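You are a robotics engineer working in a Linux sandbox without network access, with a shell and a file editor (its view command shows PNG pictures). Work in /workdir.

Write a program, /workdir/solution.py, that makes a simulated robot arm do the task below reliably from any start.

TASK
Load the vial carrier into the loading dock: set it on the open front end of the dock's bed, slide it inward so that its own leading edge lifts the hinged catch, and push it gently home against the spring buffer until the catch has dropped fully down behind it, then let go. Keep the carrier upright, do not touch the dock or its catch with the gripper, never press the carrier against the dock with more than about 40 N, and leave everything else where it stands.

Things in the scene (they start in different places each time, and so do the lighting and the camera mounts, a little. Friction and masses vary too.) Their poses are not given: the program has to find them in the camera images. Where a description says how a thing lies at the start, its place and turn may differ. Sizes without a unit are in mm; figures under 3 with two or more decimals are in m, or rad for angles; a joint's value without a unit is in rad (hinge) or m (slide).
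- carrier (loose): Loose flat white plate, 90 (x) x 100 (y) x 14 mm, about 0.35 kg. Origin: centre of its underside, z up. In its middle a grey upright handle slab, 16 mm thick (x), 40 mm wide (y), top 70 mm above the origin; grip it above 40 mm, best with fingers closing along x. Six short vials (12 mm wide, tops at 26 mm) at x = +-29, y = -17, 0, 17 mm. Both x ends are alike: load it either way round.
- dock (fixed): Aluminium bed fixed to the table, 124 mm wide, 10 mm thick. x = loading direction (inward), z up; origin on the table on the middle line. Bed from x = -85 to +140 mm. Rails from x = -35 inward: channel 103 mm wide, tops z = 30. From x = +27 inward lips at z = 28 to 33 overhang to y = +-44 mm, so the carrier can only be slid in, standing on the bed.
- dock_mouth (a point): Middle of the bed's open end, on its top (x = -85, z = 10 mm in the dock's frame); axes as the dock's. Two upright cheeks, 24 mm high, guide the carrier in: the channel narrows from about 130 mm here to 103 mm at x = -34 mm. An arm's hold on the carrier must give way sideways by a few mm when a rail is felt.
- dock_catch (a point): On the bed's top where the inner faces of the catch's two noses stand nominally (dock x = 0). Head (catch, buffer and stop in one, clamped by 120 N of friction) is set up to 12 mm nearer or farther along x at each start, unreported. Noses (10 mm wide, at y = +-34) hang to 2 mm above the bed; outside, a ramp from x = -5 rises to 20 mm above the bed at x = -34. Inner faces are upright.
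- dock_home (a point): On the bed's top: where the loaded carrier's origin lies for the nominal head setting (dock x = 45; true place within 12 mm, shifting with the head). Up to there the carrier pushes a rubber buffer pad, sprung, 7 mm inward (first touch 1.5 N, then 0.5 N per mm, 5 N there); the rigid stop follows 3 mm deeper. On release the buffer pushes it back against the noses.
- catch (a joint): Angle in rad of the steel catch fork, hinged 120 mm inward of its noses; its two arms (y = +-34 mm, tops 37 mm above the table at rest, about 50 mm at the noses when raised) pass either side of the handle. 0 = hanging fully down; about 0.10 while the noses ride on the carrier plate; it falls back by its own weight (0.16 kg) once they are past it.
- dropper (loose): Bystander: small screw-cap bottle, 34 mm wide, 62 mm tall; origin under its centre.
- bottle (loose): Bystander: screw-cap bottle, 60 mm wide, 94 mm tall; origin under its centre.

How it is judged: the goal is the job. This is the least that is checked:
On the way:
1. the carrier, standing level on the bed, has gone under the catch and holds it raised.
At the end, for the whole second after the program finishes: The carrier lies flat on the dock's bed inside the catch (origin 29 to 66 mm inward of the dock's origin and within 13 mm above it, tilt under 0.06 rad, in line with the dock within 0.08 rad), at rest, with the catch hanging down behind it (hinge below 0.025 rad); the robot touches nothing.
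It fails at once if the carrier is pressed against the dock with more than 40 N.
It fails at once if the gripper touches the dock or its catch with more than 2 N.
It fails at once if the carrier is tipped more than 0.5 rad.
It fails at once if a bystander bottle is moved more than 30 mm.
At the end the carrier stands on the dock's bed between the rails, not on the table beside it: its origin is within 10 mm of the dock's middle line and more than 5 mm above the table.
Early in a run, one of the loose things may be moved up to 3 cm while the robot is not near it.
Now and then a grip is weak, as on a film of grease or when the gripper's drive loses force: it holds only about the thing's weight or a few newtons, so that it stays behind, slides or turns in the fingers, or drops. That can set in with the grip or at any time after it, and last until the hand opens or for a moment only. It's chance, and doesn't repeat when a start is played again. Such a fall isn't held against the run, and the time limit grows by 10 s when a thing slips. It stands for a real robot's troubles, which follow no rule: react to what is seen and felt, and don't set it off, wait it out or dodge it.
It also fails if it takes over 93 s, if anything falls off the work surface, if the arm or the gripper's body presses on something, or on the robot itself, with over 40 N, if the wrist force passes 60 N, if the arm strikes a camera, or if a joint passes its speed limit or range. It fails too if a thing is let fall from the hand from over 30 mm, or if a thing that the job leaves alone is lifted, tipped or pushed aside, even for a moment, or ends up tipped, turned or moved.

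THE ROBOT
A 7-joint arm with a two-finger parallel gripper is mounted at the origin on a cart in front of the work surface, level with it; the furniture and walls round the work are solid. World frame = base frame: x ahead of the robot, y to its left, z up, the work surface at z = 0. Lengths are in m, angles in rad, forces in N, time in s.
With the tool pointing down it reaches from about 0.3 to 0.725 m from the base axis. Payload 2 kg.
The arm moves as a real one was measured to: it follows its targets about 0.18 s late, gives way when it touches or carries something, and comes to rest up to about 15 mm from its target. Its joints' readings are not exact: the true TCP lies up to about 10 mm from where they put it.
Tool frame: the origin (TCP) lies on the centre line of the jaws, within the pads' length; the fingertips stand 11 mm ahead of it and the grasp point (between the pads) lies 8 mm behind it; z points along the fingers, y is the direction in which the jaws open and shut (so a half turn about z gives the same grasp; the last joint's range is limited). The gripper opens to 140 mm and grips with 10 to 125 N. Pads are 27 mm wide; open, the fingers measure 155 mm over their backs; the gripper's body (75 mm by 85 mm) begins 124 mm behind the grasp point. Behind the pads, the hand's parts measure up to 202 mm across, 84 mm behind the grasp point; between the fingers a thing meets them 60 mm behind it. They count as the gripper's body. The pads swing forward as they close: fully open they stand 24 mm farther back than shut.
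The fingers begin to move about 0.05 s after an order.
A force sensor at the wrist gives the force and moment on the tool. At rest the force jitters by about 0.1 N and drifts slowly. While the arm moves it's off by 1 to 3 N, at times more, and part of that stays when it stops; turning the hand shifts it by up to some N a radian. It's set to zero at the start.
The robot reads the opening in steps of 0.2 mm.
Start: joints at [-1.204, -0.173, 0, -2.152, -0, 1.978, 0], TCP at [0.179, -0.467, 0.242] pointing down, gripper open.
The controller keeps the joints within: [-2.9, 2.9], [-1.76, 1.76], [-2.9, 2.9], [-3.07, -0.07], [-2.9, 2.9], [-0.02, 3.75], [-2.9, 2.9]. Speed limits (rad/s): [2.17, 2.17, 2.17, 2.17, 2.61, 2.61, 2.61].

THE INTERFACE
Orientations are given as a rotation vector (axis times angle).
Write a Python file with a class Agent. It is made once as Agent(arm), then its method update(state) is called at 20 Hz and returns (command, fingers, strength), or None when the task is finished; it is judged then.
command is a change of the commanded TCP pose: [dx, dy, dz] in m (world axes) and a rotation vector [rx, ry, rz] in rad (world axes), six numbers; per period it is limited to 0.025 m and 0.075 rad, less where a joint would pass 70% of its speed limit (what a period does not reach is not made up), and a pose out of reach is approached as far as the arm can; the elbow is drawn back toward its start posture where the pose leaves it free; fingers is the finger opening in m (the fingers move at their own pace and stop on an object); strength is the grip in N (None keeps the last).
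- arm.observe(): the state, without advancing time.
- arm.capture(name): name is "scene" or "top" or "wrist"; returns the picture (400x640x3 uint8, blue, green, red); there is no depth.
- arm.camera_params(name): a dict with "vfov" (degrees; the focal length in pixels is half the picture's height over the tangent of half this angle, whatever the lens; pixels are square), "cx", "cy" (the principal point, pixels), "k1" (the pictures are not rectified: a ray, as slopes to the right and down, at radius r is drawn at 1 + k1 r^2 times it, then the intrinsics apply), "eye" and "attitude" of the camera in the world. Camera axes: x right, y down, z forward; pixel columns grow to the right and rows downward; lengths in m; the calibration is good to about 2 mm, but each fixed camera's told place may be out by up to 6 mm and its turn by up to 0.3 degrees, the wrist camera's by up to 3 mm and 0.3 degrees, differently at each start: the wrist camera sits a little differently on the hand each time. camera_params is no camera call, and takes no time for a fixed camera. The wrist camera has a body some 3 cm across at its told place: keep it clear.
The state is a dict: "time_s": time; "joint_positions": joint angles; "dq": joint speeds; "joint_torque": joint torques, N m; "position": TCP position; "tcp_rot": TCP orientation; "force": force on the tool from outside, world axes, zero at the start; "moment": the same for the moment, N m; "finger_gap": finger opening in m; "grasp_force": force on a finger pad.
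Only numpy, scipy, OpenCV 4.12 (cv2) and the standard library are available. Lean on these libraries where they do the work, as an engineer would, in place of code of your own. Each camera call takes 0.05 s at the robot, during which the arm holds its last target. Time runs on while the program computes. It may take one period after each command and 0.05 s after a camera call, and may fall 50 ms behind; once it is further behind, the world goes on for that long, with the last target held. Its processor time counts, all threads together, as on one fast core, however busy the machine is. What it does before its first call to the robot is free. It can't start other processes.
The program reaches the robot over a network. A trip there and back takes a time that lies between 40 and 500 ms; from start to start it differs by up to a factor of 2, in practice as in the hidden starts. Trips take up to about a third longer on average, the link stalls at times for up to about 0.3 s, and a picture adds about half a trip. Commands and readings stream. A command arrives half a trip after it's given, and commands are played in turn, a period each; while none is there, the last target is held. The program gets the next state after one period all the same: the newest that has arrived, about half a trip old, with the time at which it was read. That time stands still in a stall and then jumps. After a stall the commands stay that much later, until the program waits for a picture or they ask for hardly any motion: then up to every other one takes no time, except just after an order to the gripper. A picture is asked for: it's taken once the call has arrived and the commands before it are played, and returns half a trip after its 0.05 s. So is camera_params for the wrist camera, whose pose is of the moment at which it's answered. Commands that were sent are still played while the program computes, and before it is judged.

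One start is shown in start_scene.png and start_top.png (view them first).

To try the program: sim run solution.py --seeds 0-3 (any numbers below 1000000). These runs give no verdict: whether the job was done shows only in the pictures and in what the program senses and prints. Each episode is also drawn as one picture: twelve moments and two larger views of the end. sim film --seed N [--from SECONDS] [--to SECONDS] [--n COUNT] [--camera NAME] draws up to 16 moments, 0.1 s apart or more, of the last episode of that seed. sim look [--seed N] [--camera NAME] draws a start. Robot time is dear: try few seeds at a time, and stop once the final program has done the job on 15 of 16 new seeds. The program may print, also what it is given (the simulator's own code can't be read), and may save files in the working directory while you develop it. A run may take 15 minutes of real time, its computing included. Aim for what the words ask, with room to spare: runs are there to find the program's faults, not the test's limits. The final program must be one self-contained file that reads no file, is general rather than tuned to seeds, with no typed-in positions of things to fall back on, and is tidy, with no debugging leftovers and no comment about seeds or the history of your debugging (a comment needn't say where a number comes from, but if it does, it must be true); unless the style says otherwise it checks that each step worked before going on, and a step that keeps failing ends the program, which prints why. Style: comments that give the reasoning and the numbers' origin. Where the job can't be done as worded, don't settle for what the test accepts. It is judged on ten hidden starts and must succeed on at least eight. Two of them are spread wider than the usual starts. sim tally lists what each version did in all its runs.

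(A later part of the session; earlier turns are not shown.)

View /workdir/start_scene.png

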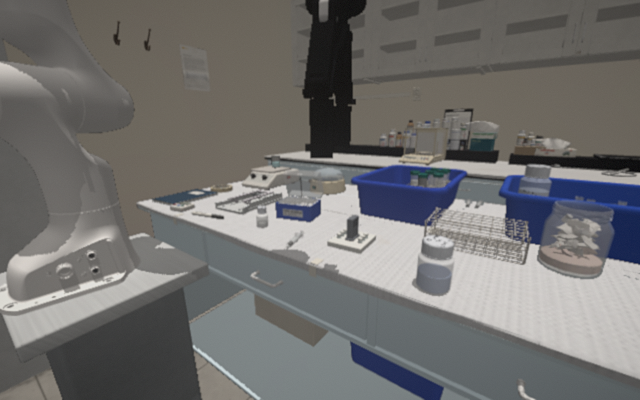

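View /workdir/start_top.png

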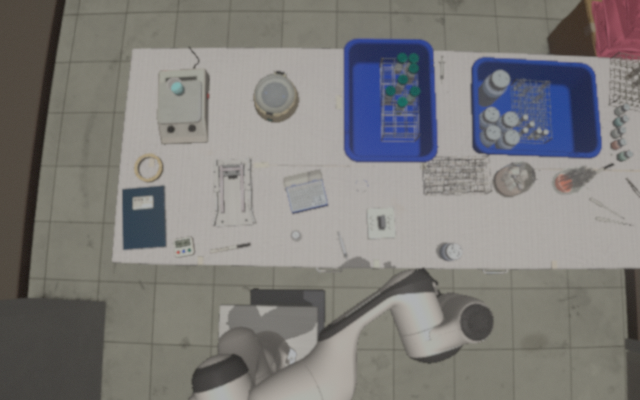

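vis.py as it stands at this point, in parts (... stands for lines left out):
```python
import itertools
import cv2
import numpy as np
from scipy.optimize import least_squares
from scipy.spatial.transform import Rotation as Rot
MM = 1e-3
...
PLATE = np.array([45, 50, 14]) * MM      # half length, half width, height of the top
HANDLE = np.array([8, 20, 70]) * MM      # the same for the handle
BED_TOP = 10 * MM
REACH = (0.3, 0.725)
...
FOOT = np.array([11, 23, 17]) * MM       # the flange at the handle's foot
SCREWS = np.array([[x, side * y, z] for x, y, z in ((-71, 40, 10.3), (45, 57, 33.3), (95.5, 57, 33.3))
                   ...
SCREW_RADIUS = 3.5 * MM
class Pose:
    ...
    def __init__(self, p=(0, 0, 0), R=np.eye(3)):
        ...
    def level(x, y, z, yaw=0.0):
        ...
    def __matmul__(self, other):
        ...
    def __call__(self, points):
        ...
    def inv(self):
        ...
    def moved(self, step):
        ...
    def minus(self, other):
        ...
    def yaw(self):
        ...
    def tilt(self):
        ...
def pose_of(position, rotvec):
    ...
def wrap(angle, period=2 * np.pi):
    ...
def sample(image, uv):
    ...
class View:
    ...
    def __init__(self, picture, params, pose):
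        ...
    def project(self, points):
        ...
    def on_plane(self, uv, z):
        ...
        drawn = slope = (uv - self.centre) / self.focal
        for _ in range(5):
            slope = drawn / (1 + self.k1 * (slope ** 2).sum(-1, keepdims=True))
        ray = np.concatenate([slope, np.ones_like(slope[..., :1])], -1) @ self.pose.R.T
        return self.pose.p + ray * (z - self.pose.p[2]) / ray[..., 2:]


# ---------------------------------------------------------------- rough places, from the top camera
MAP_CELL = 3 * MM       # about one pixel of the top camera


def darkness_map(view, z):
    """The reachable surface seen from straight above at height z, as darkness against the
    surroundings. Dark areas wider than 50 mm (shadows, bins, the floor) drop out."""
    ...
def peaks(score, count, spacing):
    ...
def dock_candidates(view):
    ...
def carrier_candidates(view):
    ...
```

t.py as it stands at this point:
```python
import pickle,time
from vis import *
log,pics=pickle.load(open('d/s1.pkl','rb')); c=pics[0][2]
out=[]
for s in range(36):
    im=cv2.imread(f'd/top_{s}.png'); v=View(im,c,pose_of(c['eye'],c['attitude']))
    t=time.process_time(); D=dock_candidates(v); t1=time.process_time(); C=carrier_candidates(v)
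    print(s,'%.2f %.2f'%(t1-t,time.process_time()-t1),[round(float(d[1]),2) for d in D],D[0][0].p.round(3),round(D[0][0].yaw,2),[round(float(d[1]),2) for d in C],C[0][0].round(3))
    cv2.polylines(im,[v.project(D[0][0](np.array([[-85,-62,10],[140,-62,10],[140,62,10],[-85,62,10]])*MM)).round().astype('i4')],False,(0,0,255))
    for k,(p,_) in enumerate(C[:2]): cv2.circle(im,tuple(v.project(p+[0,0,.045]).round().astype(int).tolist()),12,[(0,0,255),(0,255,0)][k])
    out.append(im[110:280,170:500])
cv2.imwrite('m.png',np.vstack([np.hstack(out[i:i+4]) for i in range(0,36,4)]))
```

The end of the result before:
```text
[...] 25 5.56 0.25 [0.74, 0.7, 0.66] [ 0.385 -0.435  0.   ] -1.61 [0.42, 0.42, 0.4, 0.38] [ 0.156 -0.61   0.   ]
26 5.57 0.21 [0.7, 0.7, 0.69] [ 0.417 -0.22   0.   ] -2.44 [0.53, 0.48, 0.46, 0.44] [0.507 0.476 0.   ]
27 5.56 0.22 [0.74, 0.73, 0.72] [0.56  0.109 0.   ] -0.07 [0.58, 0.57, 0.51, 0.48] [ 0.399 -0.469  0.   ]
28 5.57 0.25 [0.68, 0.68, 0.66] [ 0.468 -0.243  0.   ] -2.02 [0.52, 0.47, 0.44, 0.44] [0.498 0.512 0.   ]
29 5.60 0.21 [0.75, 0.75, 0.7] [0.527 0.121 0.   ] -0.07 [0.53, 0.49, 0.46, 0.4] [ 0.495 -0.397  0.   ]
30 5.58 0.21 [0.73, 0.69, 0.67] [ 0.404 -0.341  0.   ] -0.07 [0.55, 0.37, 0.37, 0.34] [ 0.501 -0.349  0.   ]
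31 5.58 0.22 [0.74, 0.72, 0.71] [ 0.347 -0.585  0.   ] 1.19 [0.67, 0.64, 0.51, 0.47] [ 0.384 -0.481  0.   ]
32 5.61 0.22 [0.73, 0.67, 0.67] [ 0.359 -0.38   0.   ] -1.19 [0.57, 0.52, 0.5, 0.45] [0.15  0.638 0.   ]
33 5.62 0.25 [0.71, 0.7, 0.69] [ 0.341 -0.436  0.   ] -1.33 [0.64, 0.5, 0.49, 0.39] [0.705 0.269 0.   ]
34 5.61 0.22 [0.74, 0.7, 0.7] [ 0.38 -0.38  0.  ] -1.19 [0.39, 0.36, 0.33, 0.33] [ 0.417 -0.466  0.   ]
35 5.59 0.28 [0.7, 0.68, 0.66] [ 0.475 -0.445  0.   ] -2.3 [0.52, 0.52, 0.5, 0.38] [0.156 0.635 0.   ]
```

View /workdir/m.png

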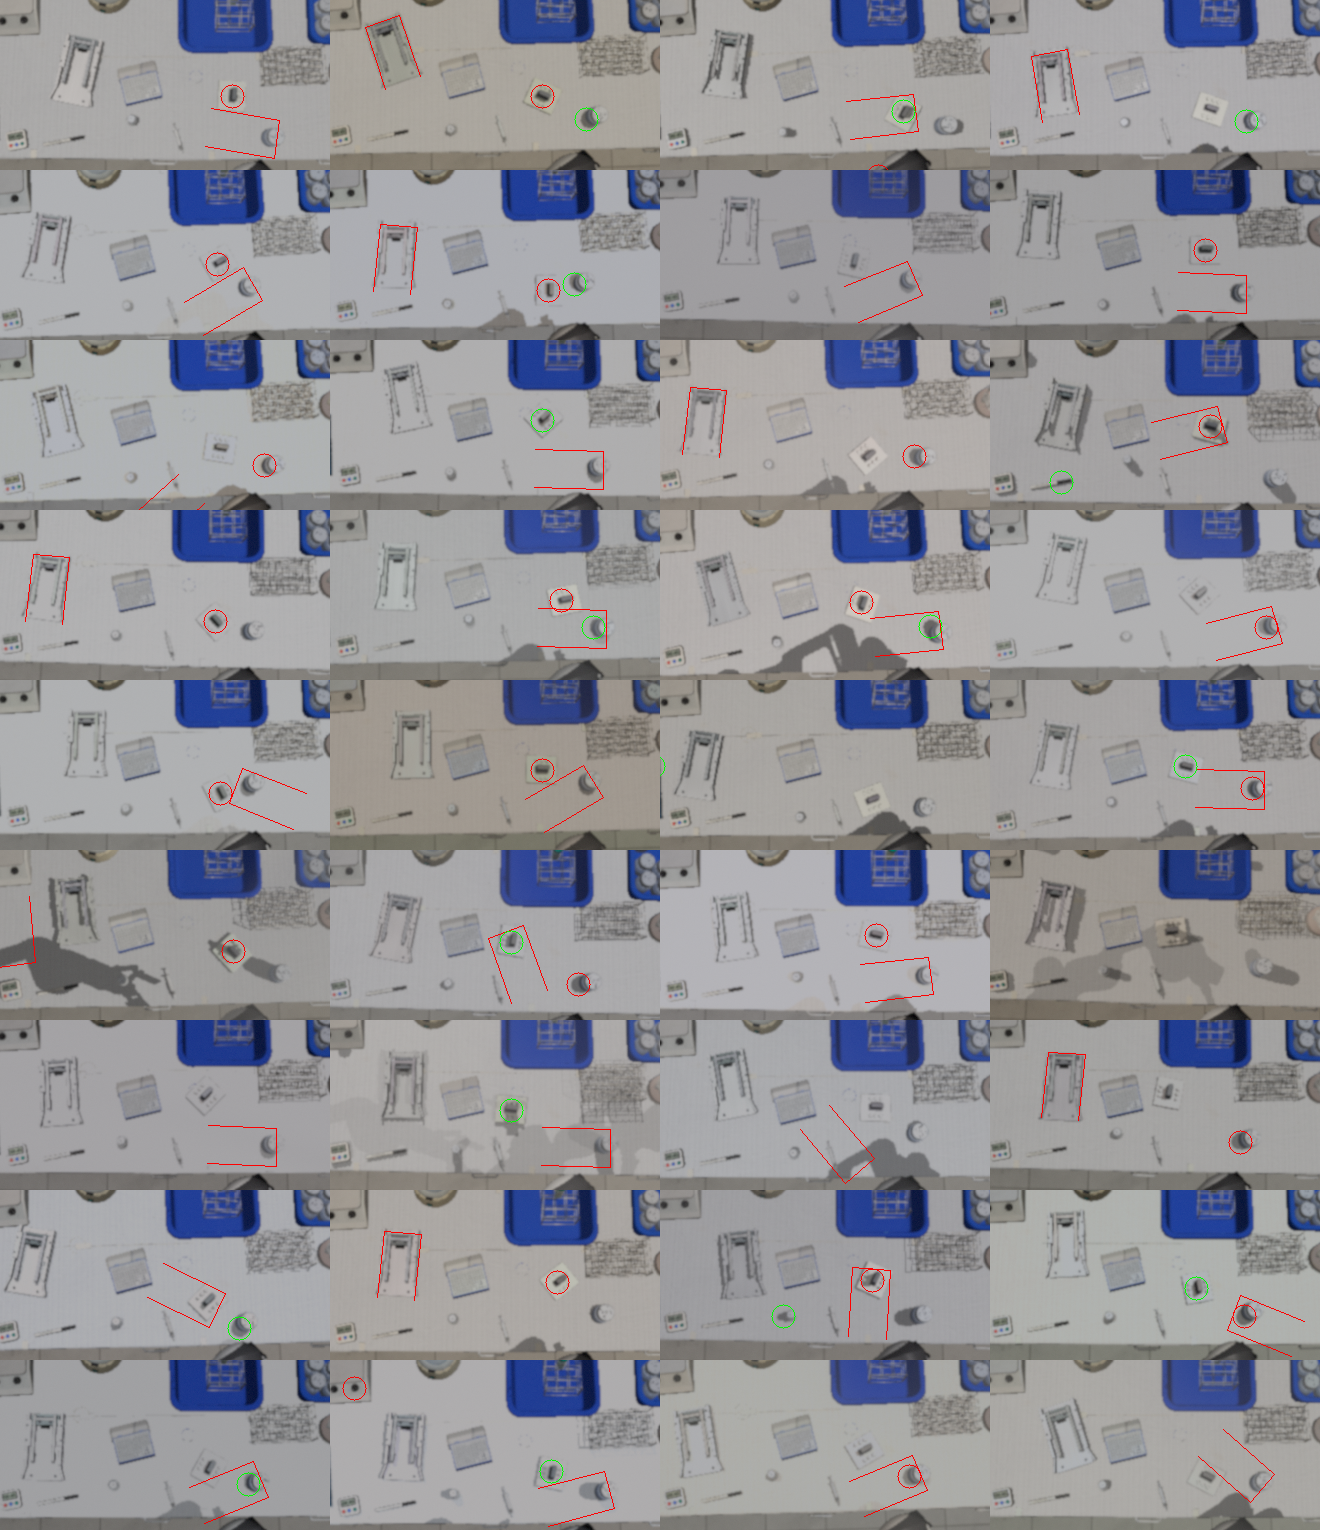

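```bash
cd /workdir; python3 - <<'E'
s=open('vis.py').read()
s=s[:s.index("# ---------------------------------------------------------------- rough")]
s=s.replace("MM = 1e-3\n","cv2.setNumThreads(1)    # all threads' time is charged, so more of them gain nothing\n\nMM = 1e-3\n")
s+='''def edge_directions(image, floor):
    """Per pixel (cos 2a, sin 2a, 1) of the gradient's angle a, faded out below the contrast
    `floor`. A faint edge so counts as much as a shadow's hard one, of either sign."""
    gx, gy = (cv2.Scharr(image, cv2.CV_32F, *d, scale=1 / 32) for d in ((1, 0), (0, 1)))
    energy = gx * gx + gy * gy
    return np.dstack([gx * gx - gy * gy, 2 * gx * gy, energy]) / (energy + floor ** 2)[..., None]


# ---------------------------------------------------------------- rough places, from the top camera
class Overview:
    """The top picture, redrawn as a map of the surface in front of the robot."""
    CELL = 3 * MM       # about one pixel

    def __init__(self, view):
        self.view = view
        self.x, self.y = np.meshgrid(np.arange(0.15, 0.9, self.CELL), np.arange(-0.85, 0.85, self.CELL))
        radius = np.hypot(self.x, self.y)
        self.reachable = (radius > REACH[0]) & (radius < REACH[1])

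    def map_at(self, z):
        return sample(self.view.grey, self.view.project(np.dstack([self.x, self.y, np.full_like(self.x, z)])))

    def peaks(self, score, count):
        """Cells of the highest maxima within reach that lie 30 mm or more apart, best first."""
        top = np.argwhere((score == cv2.dilate(score, np.ones((21, 21)))) & self.reachable & (score > 0))
        return [tuple(i) for i in top[np.argsort(-score[tuple(top.T)])[:count]]]

    def sketch_score(self, edges, cell, lines, plain, reach):
        """Best agreement, and its pose, of a sketch (in mm) placed within `reach` cells of `cell`
        at any turn. `lines` (x0, y0, x1, y1) should be edges; `plain` points should have none."""
        points, normals = [], []
        for x0, y0, x1, y1 in lines:
            n = int(np.hypot(x1 - x0, y1 - y0) / 6) + 1
            points += list(np.linspace(complex(x0, y0), complex(x1, y1), n))
            normals += [np.arctan2(y1 - y0, x1 - x0) + np.pi / 2] * n
        yaws = np.radians(np.arange(-180, 180, 4))
        shift = np.arange(-reach, reach + 1)
        places = (cell[1] + shift + 1j * (cell[0] + shift[:, None])).ravel()

        def values(at):
            z = (places[:, None, None] + np.exp(1j * yaws)[:, None] * np.array(at) * MM / self.CELL)
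            z = z.reshape(-1, len(at))
            return sample(edges, np.dstack([z.real, z.imag])).reshape(len(places), len(yaws), len(at), 3)

        on_lines, angle = values(points), 2 * (yaws[:, None] + normals)
        score = (on_lines[..., 0] * np.cos(angle) + on_lines[..., 1] * np.sin(angle)).mean(axis=2)
        score -= 0.5 * values(plain)[..., 2].mean(axis=2)
        i, j = np.unravel_index(score.argmax(), score.shape)
        at = int(places[i].imag), int(places[i].real)
        return score[i, j], Pose.level(self.x[at], self.y[at], 0, yaws[j])

    def docks(self):
        """Likely dock poses, best first. The black buffer pad proposes, the outline decides."""
        grey = self.map_at(0.022)
        spot = cv2.GaussianBlur(grey, (0, 0), 5) - cv2.GaussianBlur(grey, (0, 0), 1.2)
        edges = cv2.GaussianBlur(edge_directions(grey, 0.015), (0, 0), 1.2)
        pad = 90        # mm from the dock's origin
        lines = [(88 - pad - 4, -12, 88 - pad - 4, 12), (135 - pad, -40, 135 - pad, 40)]
        for s in (1, -1):
            lines += [(-30 - pad, s * y, 110 - pad, s * y) for y in (29, 40, 52, 62)]
            lines += [(-85 - pad, s * 68, -35 - pad, s * 55)] * 2
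        plain = [complex(x - pad, y) for x in range(-70, 65, 10) for y in (-12, 0, 12)]
        plain += [complex(x - pad, y) for x in range(-40, 120, 15) for y in (-82, 82)]
        found = [self.sketch_score(edges, cell, lines, plain, 1) for cell in self.peaks(spot, 25)]
        return [(s, pose @ Pose((-pad * MM, 0, 0))) for s, pose in sorted(found, key=lambda f: -f[0])]

    def carriers(self):
        """Likely carrier poses, best first. The dark handle proposes, the plate's outline decides."""
        grey = self.map_at(0.045)
        smooth = cv2.GaussianBlur(grey, (0, 0), 1.0)
        ring = np.sort([np.roll(smooth, (round(11 * np.sin(a)), round(11 * np.cos(a))), (0, 1))
                        for a in np.arange(12) * np.pi / 6], axis=0)
        # The ring's darker third is passed over: the handle's own shadow may lie there.
        spot = ring[4] - cv2.GaussianBlur(grey, (0, 0), 2.0)
        edges = cv2.GaussianBlur(edge_directions(self.map_at(PLATE[2]), 0.006), (0, 0), 0.8)
        a, b = PLATE[:2] / MM
        lines = [(s * a, 6 - b, s * a, b - 6) for s in (1, -1)] + [(6 - a, s * b, a - 6, s * b) for s in (1, -1)]
        plain = [complex(x, y) for x in (-30, -22, 22, 30) for y in (-36, 36)]
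        found = []
        for cell in self.peaks(spot, 14):
            score, pose = self.sketch_score(edges, cell, lines, plain, 3)
            found.append((score + min(spot[cell], 0.3), pose))
        return sorted(found, key=lambda f: -f[0])
'''
open('vis.py','w').write(s)
E
cat > t.py <<'E'
import pickle,time,glob
from vis import *
log,pics=pickle.load(open('d/s1.pkl','rb')); c=pics[0][2]
out=[]
for s in range(36):
    im=cv2.imread(f'd/top_{s}.png'); v=View(im,c,pose_of(c['eye'],c['attitude'])); o=Overview(v)
    t=time.process_time(); D=o.docks(); t1=time.process_time(); C=o.carriers()
    print(s,'%.2f %.2f'%(t1-t,time.process_time()-t1),[round(float(d[0]),2) for d in D[:3]],D[0][1].p.round(3),round(D[0][1].yaw,2),[round(float(d[0]),2) for d in C[:3]],C[0][1].p.round(3),C[1][1].p.round(2))
    cv2.polylines(im,[v.project(D[0][1](np.array([[-85,-62,10],[140,-62,10],[140,62,10],[-85,62,10]])*MM)).round().astype('i4')],False,(0,0,255))
    for k,(_,p) in enumerate(C[:2]): cv2.polylines(im,[v.project(p(PLATE*[[1,1,1],[1,-1,1],[-1,-1,1],[-1,1,1]])).round().astype('i4')],True,[(0,0,255),(0,255,0)][k])
    out.append(im[110:280,170:500])
cv2.imwrite('m.png',np.vstack([np.hstack(out[i:i+4]) for i in range(0,36,4)]))
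E
OMP_NUM_THREADS=1 python3 t.py
```

View /workdir/m.png

```text
0 0.26 0.16 [0.63, 0.21, 0.15] [0.548 0.093 0.   ] -0.21 [0.8, 0.49, 0.44] [ 0.486 -0.418  0.   ] [0.33 0.48 0.  ]
1 0.18 0.13 [0.41, 0.24, 0.21] [0.611 0.139 0.   ] 0.35 [0.79, 0.48, 0.41] [ 0.489 -0.352  0.   ] [0.34 0.5  0.  ]
2 0.18 0.15 [0.48, 0.22, 0.12] [0.567 0.119 0.   ] -0.07 [0.76, 0.5, 0.45] [ 0.432 -0.454  0.   ] [0.33 0.47 0.  ]
3 0.18 0.14 [0.51, 0.23, 0.23] [0.496 0.13  0.   ] 0.14 [0.98, 0.5, 0.41] [ 0.444 -0.379  0.   ] [0.34 0.47 0.  ]
4 0.18 0.14 [0.6, 0.23, 0.14] [0.522 0.188 0.   ] -0.07 [0.58, 0.45, 0.45] [0.297 0.491 0.   ] [ 0.5  -0.37  0.  ]
5 0.18 0.14 [0.44, 0.21, 0.19] [0.486 0.128 0.   ] 0.0 [0.58, 0.58, 0.47] [0.327 0.473 0.   ] [ 0.41 -0.38  0.  ]
6 0.16 0.13 [0.54, 0.21, 0.13] [0.585 0.083 0.   ] 0.0 [0.55, 0.46, 0.41] [0.366 0.485 0.   ] [0.36 0.09 0.  ]
7 0.18 0.14 [0.6, 0.21, 0.21] [0.594 0.185 0.   ] -0.07 [0.51, 0.49, 0.44] [ 0.54  -0.358  0.   ] [0.34 0.52 0.  ]
8 0.17 0.13 [0.59, 0.21, 0.15] [0.519 0.154 0.   ] 0.28 [0.54, 0.54, 0.46] [0.315 0.485 0.   ] [ 0.45 -0.37  0.  ]
9 0.18 0.13 [0.43, 0.22, 0.18] [0.59  0.091 0.   ] 0.21 [0.53, 0.46, 0.43] [0.351 0.461 0.   ] [ 0.54 -0.35  0.  ]
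10 0.17 0.14 [0.49, 0.26, 0.2] [0.507 0.203 0.   ] -0.07 [0.84, 0.51, 0.46] [ 0.423 -0.334  0.   ] [0.33 0.49 0.  ]
11 0.17 0.13 [0.33, 0.24, 0.15] [0.526 0.108 0.   ] -0.14 [0.67, 0.45, 0.44] [ 0.516 -0.379  0.   ] [0.32 0.49 0.  ]
12 0.19 0.14 [0.51, 0.27, 0.22] [0.517 0.195 0.   ] -0.14 [0.59, 0.53, 0.44] [ 0.432 -0.361  0.   ] [0.36 0.49 0.  ]
13 0.17 0.15 [0.54, 0.21, 0.09] [0.549 0.125 0.   ] 0.0 [0.77, 0.54, 0.44] [ 0.507 -0.421  0.   ] [0.34 0.47 0.  ]
14 0.18 0.13 [0.48, 0.21, 0.19] [0.519 0.139 0.   ] 0.28 [1.01, 0.42, 0.39] [ 0.492 -0.322  0.   ] [0.31 0.48 0.  ]
15 0.18 0.15 [0.49, 0.23, 0.22] [0.586 0.111 0.   ] -0.14 [0.55, 0.49, 0.45] [0.333 0.479 0.   ] [0.5  0.46 0.  ]
16 0.17 0.14 [0.51, 0.23, 0.22] [0.57  0.059 0.   ] 0.0 [0.74, 0.57, 0.48] [ 0.435 -0.382  0.   ] [0.35 0.47 0.  ]
17 0.18 0.14 [0.55, 0.19, 0.12] [0.558 0.074 0.   ] 0.0 [0.8, 0.48, 0.38] [ 0.507 -0.349  0.   ] [0.34 0.49 0.  ]
18 0.18 0.13 [0.6, 0.13, 0.12] [0.502 0.216 0.   ] -0.14 [0.78, 0.48, 0.44] [ 0.408 -0.346  0.   ] [0.36 0.29 0.  ]
19 0.17 0.13 [0.48, 0.22, 0.2] [0.523 0.135 0.   ] -0.14 [0.81, 0.49, 0.42] [ 0.516 -0.301  0.   ] [0.32 0.47 0.  ]
20 0.18 0.13 [0.37, 0.21, 0.15] [0.576 0.107 0.   ] 0.07 [0.71, 0.4, 0.32] [ 0.465 -0.415  0.   ] [0.5  0.44 0.  ]
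21 0.17 0.14 [0.39, 0.2, 0.13] [0.523 0.129 0.   ] -0.14 [0.65, 0.49, 0.44] [ 0.501 -0.253  0.   ] [0.34 0.5  0.  ]
22 0.20 0.14 [0.55, 0.21, 0.12] [0.524 0.097 0.   ] 0.21 [0.65, 0.54, 0.38] [ 0.525 -0.367  0.   ] [0.33 0.47 0.  ]
23 0.17 0.15 [0.32, 0.24, 0.08] [0.565 0.15  0.   ] -0.14 [0.42, 0.42, 0.39] [0.363 0.506 0.   ] [ 0.53 -0.25  0.  ]
24 0.19 0.15 [0.55, 0.19, 0.18] [0.541 0.145 0.   ] 0.14 [0.55, 0.52, 0.48] [0.348 0.473 0.   ] [ 0.55 -0.33  0.  ]
25 0.19 0.14 [0.49, 0.21, 0.2] [0.549 0.098 0.   ] 0.0 [0.51, 0.42, 0.4] [ 0.51  -0.253  0.   ] [0.38 0.32 0.  ]
26 0.18 0.16 [0.53, 0.2, 0.09] [0.572 0.109 0.   ] 0.21 [0.75, 0.46, 0.41] [ 0.513 -0.364  0.   ] [0.33 0.48 0.  ]
27 0.18 0.12 [0.45, 0.25, 0.21] [0.561 0.104 0.   ] 0.0 [0.57, 0.45, 0.42] [ 0.558 -0.238  0.   ] [0.37 0.49 0.  ]
28 0.20 0.13 [0.59, 0.13, 0.12] [0.532 0.249 0.   ] -0.14 [0.58, 0.47, 0.4] [ 0.435 -0.334  0.   ] [0.32 0.51 0.  ]
29 0.17 0.13 [0.49, 0.2, 0.17] [0.528 0.119 0.   ] -0.07 [0.7, 0.5, 0.41] [ 0.504 -0.403  0.   ] [0.32 0.48 0.  ]
30 0.16 0.12 [0.53, 0.24, 0.22] [0.534 0.086 0.   ] 0.07 [0.86, 0.49, 0.41] [ 0.507 -0.358  0.   ] [0.36 0.48 0.  ]
31 0.18 0.14 [0.46, 0.23, 0.22] [0.603 0.092 0.   ] 0.07 [0.56, 0.54, 0.45] [ 0.48  -0.331  0.   ] [0.35 0.49 0.  ]
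32 0.18 0.15 [0.57, 0.27, 0.2] [0.492 0.194 0.   ] 0.0 [0.63, 0.52, 0.49] [ 0.444 -0.34   0.   ] [0.33 0.49 0.  ]
33 0.16 0.13 [0.43, 0.23, 0.13] [0.489 0.095 0.   ] 0.0 [0.61, 0.56, 0.47] [ 0.432 -0.385  0.   ] [0.31 0.46 0.  ]
34 0.19 0.13 [0.5, 0.26, 0.15] [0.509 0.217 0.   ] 0.21 [0.53, 0.51, 0.49] [0.333 0.479 0.   ] [ 0.5  -0.32  0.  ]
35 0.17 0.14 [0.58, 0.19, 0.13] [0.521 0.079 0.   ] 0.35 [0.79, 0.51, 0.39] [ 0.42  -0.367  0.   ] [0.34 0.49 0.  ]
```

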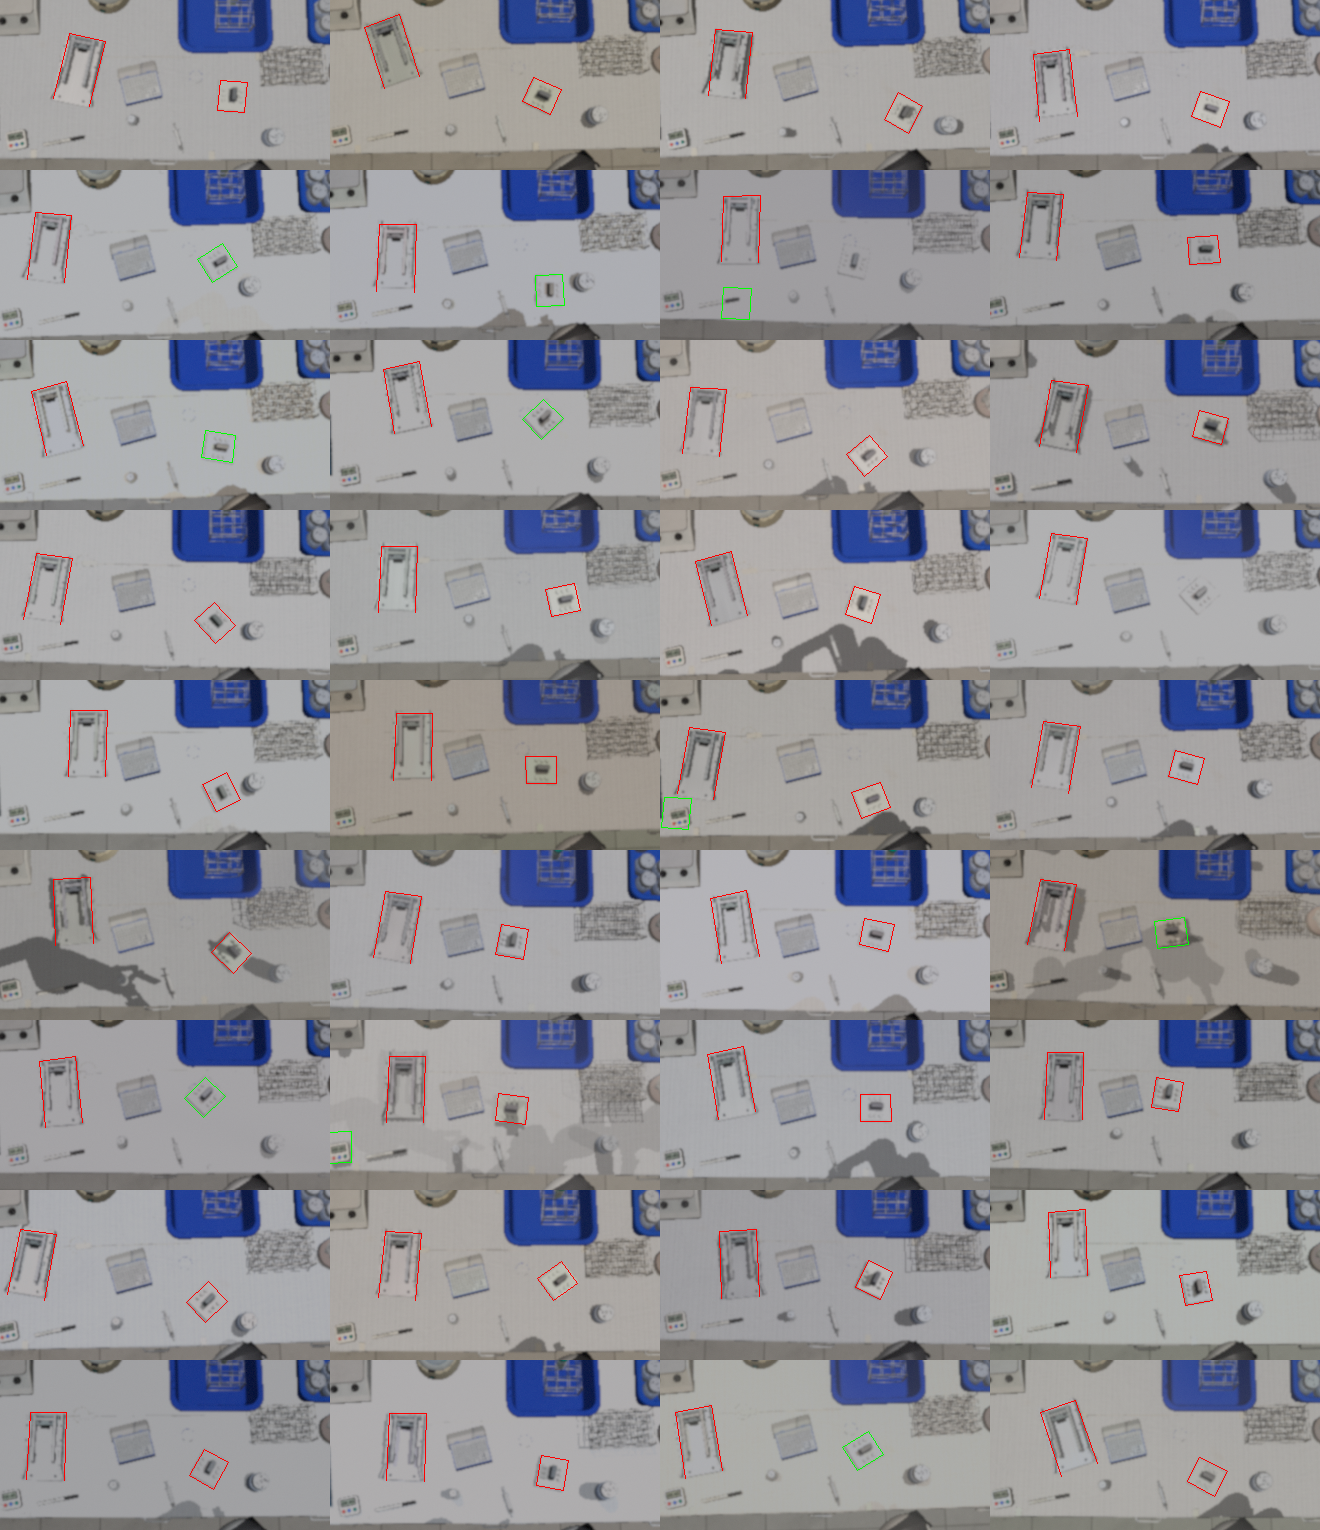

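```bash
cd /workdir; python3 - <<'E'
s=open('vis.py').read()
i=s.index("    def carriers(self):")
s=s[:i]+'''    def carriers(self):
        """Likely carrier poses, best first. The dark handle proposes, the plate's outline decides."""
        colours = self.map_at(0.045)
        grey = colours.mean(axis=2)
        smooth = cv2.GaussianBlur(grey, (0, 0), 1.0)
        ring = np.sort([np.roll(smooth, (round(11 * np.sin(a)), round(11 * np.cos(a))), (0, 1))
                        for a in np.arange(12) * np.pi / 6], axis=0)
        # The ring's darkest part is passed over: the handle's own shadow may lie there.
        spot = np.minimum(ring[3] - cv2.GaussianBlur(grey, (0, 0), 2.0), 1.0)
        # Plate and handle are colourless, so they show the light's tint like most of the map.
        tint = cv2.blur(colours - grey[..., None], (15, 15))
        tint = np.linalg.norm(tint - np.median(tint[self.reachable], axis=0), axis=2)
        spot -= 3 * np.maximum(tint - 0.06, 0)
        edges = cv2.GaussianBlur(edge_directions(self.map_at(PLATE[2]), 0.004), (0, 0), 0.8)
        a, b = PLATE[:2] / MM
        lines = [(s * a, 6 - b, s * a, b - 6) for s in (1, -1)] + [(6 - a, s * b, a - 6, s * b) for s in (1, -1)]
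        plain = [complex(x, y) for x in (-30, -22, 22, 30) for y in (-36, 36)]
        found = []
        for cell in self.peaks(spot, 20):
            score, pose = self.sketch_score(edges, cell, lines, plain, 3)
            found.append((score + min(2 * spot[cell], 0.5), pose))
        return sorted(found, key=lambda f: -f[0])
'''
s=s.replace("return sample(self.view.grey, self.view.project(np.d","return sample(self.view.log, self.view.project(np.d")
s=s.replace("""        grey = self.map_at(0.022)
""","""        colours = self.map_at(0.022)
        grey = colours.mean(axis=2)
""").replace("edge_directions(grey, 0.015)","edge_directions(colours, 0.015)")
s=s.replace('''    energy = gx * gx + gy * gy
    return np.dstack([gx * gx - gy * gy, 2 * gx * gy, energy]) / (energy + floor ** 2)[..., None]
''','''    xx, yy, xy = (cv2.transform(g, np.full((1, 3), 1 / 3)) for g in (gx * gx, gy * gy, gx * gy))
    return np.dstack([xx - yy, 2 * xy, xx + yy]) / (xx + yy + floor ** 2)[..., None]
''')
open('vis.py','w').write(s)
E
for s in $(seq 36 71); do f=$(sim look --seed $s --camera top | awk '{print $2}'); mv $f d/top_$s.png; done
sed -i 's/for s in range(36)/for s in range(72)/; s/range(0,36,4)/range(36,72,4)/' t.py; OMP_NUM_THREADS=1 python3 t.py
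```

View /workdir/m.png

```text
0 0.30 0.68 [0.63, 0.21, 0.12] [0.548 0.093 0.   ] -0.21 [1.0, 0.6, 0.59] [ 0.486 -0.418  0.   ] [ 0.41 -0.11  0.  ]
1 0.20 0.22 [0.41, 0.24, 0.21] [0.611 0.139 0.   ] 0.35 [1.04, 0.58, 0.56] [ 0.489 -0.355  0.   ] [ 0.16 -0.57  0.  ]
2 0.20 0.23 [0.48, 0.23, 0.11] [0.567 0.119 0.   ] -0.07 [0.97, 0.61, 0.59] [ 0.432 -0.454  0.   ] [ 0.36 -0.08  0.  ]
3 0.25 0.26 [0.5, 0.23, 0.23] [0.496 0.13  0.   ] 0.14 [1.18, 0.58, 0.56] [ 0.444 -0.379  0.   ] [0.36 0.29 0.  ]
4 0.19 0.22 [0.6, 0.24, 0.12] [0.522 0.188 0.   ] -0.07 [0.65, 0.64, 0.61] [0.324 0.311 0.   ] [ 0.5  -0.37  0.  ]
5 0.20 0.25 [0.45, 0.21, 0.2] [0.486 0.128 0.   ] 0.0 [0.74, 0.64, 0.63] [ 0.408 -0.376  0.   ] [0.34 0.3  0.  ]
6 0.21 0.28 [0.54, 0.2, 0.13] [0.585 0.083 0.   ] 0.0 [0.67, 0.64, 0.61] [ 0.498 -0.295  0.   ] [0.37 0.31 0.  ]
7 0.21 0.23 [0.6, 0.21, 0.2] [0.594 0.185 0.   ] -0.07 [0.75, 0.63, 0.6] [ 0.54  -0.361  0.   ] [0.57 0.21 0.  ]
8 0.22 0.22 [0.59, 0.21, 0.14] [0.519 0.154 0.   ] 0.28 [0.74, 0.61, 0.6] [ 0.444 -0.373  0.   ] [0.33 0.09 0.  ]
9 0.24 0.24 [0.43, 0.22, 0.17] [0.59  0.091 0.   ] 0.21 [0.73, 0.66, 0.63] [ 0.345 -0.052  0.   ] [0.37 0.28 0.  ]
10 0.22 0.23 [0.48, 0.25, 0.2] [0.507 0.203 0.   ] -0.07 [1.02, 0.61, 0.56] [ 0.423 -0.334  0.   ] [0.5  0.44 0.  ]
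11 0.22 0.21 [0.33, 0.24, 0.13] [0.526 0.108 0.   ] -0.14 [0.88, 0.59, 0.57] [ 0.516 -0.379  0.   ] [0.34 0.3  0.  ]
12 0.21 0.21 [0.51, 0.26, 0.22] [0.517 0.195 0.   ] -0.14 [0.76, 0.63, 0.59] [ 0.432 -0.361  0.   ] [ 0.89 -0.62  0.  ]
13 0.22 0.22 [0.54, 0.21, 0.09] [0.549 0.125 0.   ] 0.0 [1.11, 0.57, 0.56] [ 0.507 -0.424  0.   ] [0.37 0.3  0.  ]
14 0.22 0.23 [0.48, 0.2, 0.19] [0.519 0.139 0.   ] 0.28 [1.2, 0.58, 0.55] [ 0.492 -0.322  0.   ] [0.33 0.3  0.  ]
15 0.24 0.22 [0.48, 0.22, 0.22] [0.586 0.111 0.   ] -0.14 [0.69, 0.65, 0.62] [ 0.522 -0.34   0.   ] [0.34 0.3  0.  ]
16 0.23 0.22 [0.51, 0.23, 0.21] [0.57  0.059 0.   ] 0.0 [0.94, 0.64, 0.61] [ 0.432 -0.376  0.   ] [0.37 0.29 0.  ]
17 0.22 0.24 [0.55, 0.19, 0.12] [0.558 0.074 0.   ] 0.0 [1.05, 0.6, 0.59] [ 0.507 -0.349  0.   ] [ 0.35 -0.08  0.  ]
18 0.23 0.22 [0.59, 0.13, 0.11] [0.502 0.216 0.   ] -0.14 [0.99, 0.64, 0.55] [ 0.408 -0.346  0.   ] [0.36 0.29 0.  ]
19 0.20 0.20 [0.48, 0.22, 0.2] [0.523 0.135 0.   ] -0.14 [1.0, 0.6, 0.59] [ 0.513 -0.301  0.   ] [ 0.32 -0.37  0.  ]
20 0.21 0.21 [0.37, 0.21, 0.14] [0.576 0.107 0.   ] 0.07 [0.92, 0.54, 0.54] [ 0.465 -0.418  0.   ] [0.16 0.64 0.  ]
21 0.21 0.21 [0.4, 0.2, 0.11] [0.523 0.129 0.   ] -0.14 [0.83, 0.62, 0.61] [ 0.501 -0.25   0.   ] [0.36 0.32 0.  ]
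22 0.21 0.22 [0.55, 0.21, 0.12] [0.524 0.097 0.   ] 0.21 [0.84, 0.65, 0.63] [ 0.525 -0.367  0.   ] [0.34 0.3  0.  ]
23 0.21 0.21 [0.32, 0.24, 0.08] [0.565 0.15  0.   ] -0.14 [0.62, 0.58, 0.58] [ 0.531 -0.25   0.   ] [ 0.15 -0.58  0.  ]
24 0.22 0.21 [0.54, 0.19, 0.18] [0.541 0.145 0.   ] 0.14 [0.79, 0.62, 0.6] [ 0.552 -0.328  0.   ] [0.35 0.29 0.  ]
25 0.23 0.22 [0.49, 0.21, 0.19] [0.549 0.098 0.   ] 0.0 [0.72, 0.58, 0.56] [ 0.51  -0.253  0.   ] [0.36 0.32 0.  ]
26 0.24 0.22 [0.52, 0.2, 0.09] [0.572 0.109 0.   ] 0.21 [0.94, 0.61, 0.56] [ 0.513 -0.364  0.   ] [ 0.89 -0.62  0.  ]
27 0.27 0.24 [0.45, 0.25, 0.21] [0.561 0.104 0.   ] 0.0 [0.77, 0.58, 0.57] [ 0.558 -0.238  0.   ] [0.37 0.32 0.  ]
28 0.21 0.21 [0.59, 0.13, 0.12] [0.532 0.249 0.   ] -0.14 [0.9, 0.58, 0.57] [ 0.438 -0.334  0.   ] [ 0.34 -0.04  0.  ]
29 0.21 0.21 [0.49, 0.19, 0.15] [0.528 0.119 0.   ] -0.07 [0.9, 0.57, 0.55] [ 0.504 -0.403  0.   ] [0.16 0.61 0.  ]
30 0.26 0.23 [0.52, 0.24, 0.21] [0.534 0.086 0.   ] 0.07 [1.04, 0.61, 0.54] [ 0.507 -0.358  0.   ] [0.53 0.42 0.  ]
31 0.23 0.31 [0.47, 0.23, 0.22] [0.603 0.092 0.   ] 0.07 [0.79, 0.6, 0.57] [ 0.48  -0.331  0.   ] [0.35 0.31 0.  ]
32 0.21 0.23 [0.57, 0.27, 0.2] [0.492 0.194 0.   ] 0.0 [0.82, 0.63, 0.61] [ 0.447 -0.34   0.   ] [0.36 0.31 0.  ]
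33 0.21 0.23 [0.43, 0.23, 0.13] [0.489 0.095 0.   ] 0.0 [0.78, 0.64, 0.59] [ 0.435 -0.376  0.   ] [0.33 0.28 0.  ]
34 0.23 0.23 [0.5, 0.26, 0.15] [0.509 0.217 0.   ] 0.21 [0.75, 0.67, 0.61] [ 0.504 -0.322  0.   ] [0.51 0.43 0.  ]
35 0.23 0.23 [0.58, 0.19, 0.13] [0.521 0.079 0.   ] 0.35 [0.97, 0.61, 0.57] [ 0.42  -0.367  0.   ] [0.51 0.43 0.  ]
36 0.21 0.26 [0.54, 0.22, 0.22] [0.561 0.056 0.   ] 0.07 [0.7, 0.63, 0.62] [ 0.525 -0.334  0.   ] [0.33 0.07 0.  ]
37 0.22 0.23 [0.52, 0.21, 0.16] [0.581 0.079 0.   ] 0.21 [0.75, 0.64, 0.58] [ 0.543 -0.313  0.   ] [0.36 0.3  0.  ]
38 0.22 0.23 [0.63, 0.21, 0.12] [0.544 0.106 0.   ] 0.14 [0.76, 0.66, 0.64] [ 0.459 -0.373  0.   ] [ 0.41 -0.14  0.  ]
39 0.22 0.23 [0.59, 0.23, 0.13] [0.519 0.107 0.   ] 0.0 [0.88, 0.62, 0.61] [ 0.474 -0.394  0.   ] [0.37 0.28 0.  ]
40 0.23 0.23 [0.63, 0.2, 0.14] [0.598 0.096 0.   ] -0.14 [0.98, 0.6, 0.59] [ 0.456 -0.409  0.   ] [0.35 0.29 0.  ]
41 0.23 0.23 [0.47, 0.21, 0.16] [0.573 0.112 0.   ] 0.28 [1.24, 0.57, 0.54] [ 0.519 -0.4    0.   ] [0.33 0.31 0.  ]
42 0.25 0.23 [0.48, 0.22, 0.19] [0.49  0.145 0.   ] 0.14 [0.74, 0.65, 0.61] [ 0.495 -0.397  0.   ] [0.36 0.31 0.  ]
43 0.25 0.24 [0.47, 0.2, 0.2] [0.549 0.076 0.   ] 0.28 [0.73, 0.61, 0.6] [ 0.387 -0.343  0.   ] [0.35 0.1  0.  ]
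44 0.26 0.26 [0.38, 0.29, 0.07] [0.474 0.19  0.   ] 0.28 [0.7, 0.66, 0.6] [ 0.42  -0.355  0.   ] [0.34 0.29 0.  ]
45 0.24 0.25 [0.45, 0.25, 0.08] [0.522 0.112 0.   ] 0.28 [0.88, 0.58, 0.57] [ 0.471 -0.373  0.   ] [0.34 0.3  0.  ]
46 0.25 0.23 [0.35, 0.23, 0.2] [0.559 0.046 0.   ] 0.14 [0.7, 0.62, 0.58] [ 0.465 -0.322  0.   ] [0.36 0.29 0.  ]
47 0.22 0.26 [0.63, 0.21, 0.14] [0.586 0.138 0.   ] -0.14 [0.93, 0.57, 0.56] [ 0.537 -0.319  0.   ] [0.34 0.29 0.  ]
48 0.21 0.23 [0.3, 0.21, 0.2] [0.566 0.076 0.   ] 0.21 [1.03, 0.6, 0.6] [ 0.393 -0.349  0.   ] [ 0.32 -0.09  0.  ]
49 0.22 0.23 [0.48, 0.22, 0.18] [0.601 0.079 0.   ] 0.14 [0.85, 0.61, 0.56] [ 0.519 -0.364  0.   ] [0.52 0.41 0.  ]
50 0.24 0.34 [0.56, 0.22, 0.14] [0.587 0.094 0.   ] 0.35 [0.76, 0.59, 0.54] [ 0.432 -0.385  0.   ] [0.36 0.29 0.  ]
51 0.33 0.34 [0.65, 0.24, 0.2] [0.612 0.158 0.   ] -0.07 [0.94, 0.66, 0.61] [ 0.546 -0.28   0.   ] [0.36 0.34 0.  ]
52 0.25 0.30 [0.36, 0.19, 0.19] [0.53  0.228 0.   ] -0.21 [0.99, 0.63, 0.57] [ 0.51  -0.406  0.   ] [0.36 0.29 0.  ]
53 0.23 0.22 [0.45, 0.17, 0.11] [0.507 0.166 0.   ] 0.28 [0.96, 0.57, 0.56] [ 0.531 -0.319  0.   ] [ 0.15 -0.65  0.  ]
54 0.28 0.28 [0.52, 0.27, 0.21] [0.505 0.208 0.   ] 0.14 [0.84, 0.65, 0.64] [ 0.393 -0.415  0.   ] [0.34 0.31 0.  ]
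55 0.21 0.27 [0.53, 0.22, 0.19] [0.573 0.167 0.   ] -0.07 [0.94, 0.62, 0.56] [ 0.543 -0.307  0.   ] [ 0.18 -0.71  0.  ]
56 0.24 0.22 [0.38, 0.24, 0.06] [0.584 0.115 0.   ] 0.21 [0.8, 0.58, 0.54] [ 0.435 -0.367  0.   ] [0.33 0.3  0.  ]
57 0.23 0.26 [0.56, 0.2, 0.2] [0.552 0.074 0.   ] 0.0 [0.82, 0.57, 0.56] [ 0.48  -0.406  0.   ] [0.33 0.28 0.  ]
58 0.24 0.27 [0.38, 0.21, 0.19] [0.573 0.185 0.   ] -0.07 [0.94, 0.58, 0.57] [ 0.435 -0.418  0.   ] [ 0.41 -0.05  0.  ]
59 0.24 0.22 [0.58, 0.22, 0.15] [0.552 0.14  0.   ] 0.07 [0.74, 0.62, 0.6] [ 0.399 -0.379  0.   ] [0.32 0.32 0.  ]
60 0.22 0.27 [0.47, 0.24, 0.19] [0.536 0.115 0.   ] 0.35 [0.89, 0.64, 0.58] [ 0.39  -0.367  0.   ] [ 0.35 -0.08  0.  ]
61 0.46 0.36 [0.62, 0.21, 0.15] [0.533 0.229 0.   ] 0.21 [0.79, 0.65, 0.64] [ 0.429 -0.379  0.   ] [0.36 0.29 0.  ]
62 0.24 0.24 [0.62, 0.21, 0.11] [0.558 0.11  0.   ] -0.07 [0.72, 0.63, 0.62] [ 0.522 -0.298  0.   ] [0.35 0.3  0.  ]
63 0.23 0.23 [0.42, 0.2, 0.11] [0.525 0.251 0.   ] 0.07 [0.77, 0.63, 0.58] [ 0.363 -0.34   0.   ] [0.5  0.41 0.  ]
64 0.25 0.21 [0.59, 0.21, 0.13] [0.552 0.092 0.   ] 0.0 [0.84, 0.66, 0.62] [ 0.393 -0.304  0.   ] [0.32 0.28 0.  ]
65 0.22 0.26 [0.45, 0.21, 0.12] [0.516 0.26  0.   ] -0.07 [0.94, 0.57, 0.55] [ 0.417 -0.328  0.   ] [ 0.35 -0.01  0.  ]
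66 0.22 0.24 [0.55, 0.2, 0.12] [0.589 0.103 0.   ] 0.14 [0.7, 0.63, 0.62] [ 0.456 -0.37   0.   ] [0.36 0.29 0.  ]
67 0.21 0.21 [0.48, 0.21, 0.19] [0.513 0.074 0.   ] 0.0 [0.91, 0.61, 0.56] [ 0.429 -0.331  0.   ] [0.37 0.28 0.  ]
68 0.20 0.21 [0.44, 0.21, 0.14] [0.499 0.13  0.   ] 0.14 [0.86, 0.59, 0.5] [ 0.45  -0.418  0.   ] [0.34 0.31 0.  ]
69 0.22 0.22 [0.46, 0.2, 0.09] [0.527 0.1   0.   ] 0.21 [0.83, 0.59, 0.58] [ 0.459 -0.316  0.   ] [0.33 0.31 0.  ]
70 0.20 0.21 [0.32, 0.24, 0.11] [0.569 0.181 0.   ] 0.35 [0.87, 0.58, 0.53] [ 0.471 -0.391  0.   ] [0.37 0.32 0.  ]
71 0.22 0.22 [0.42, 0.2, 0.19] [0.55  0.136 0.   ] 0.14 [0.92, 0.62, 0.56] [ 0.507 -0.34   0.   ] [0.53 0.42 0.  ]
```

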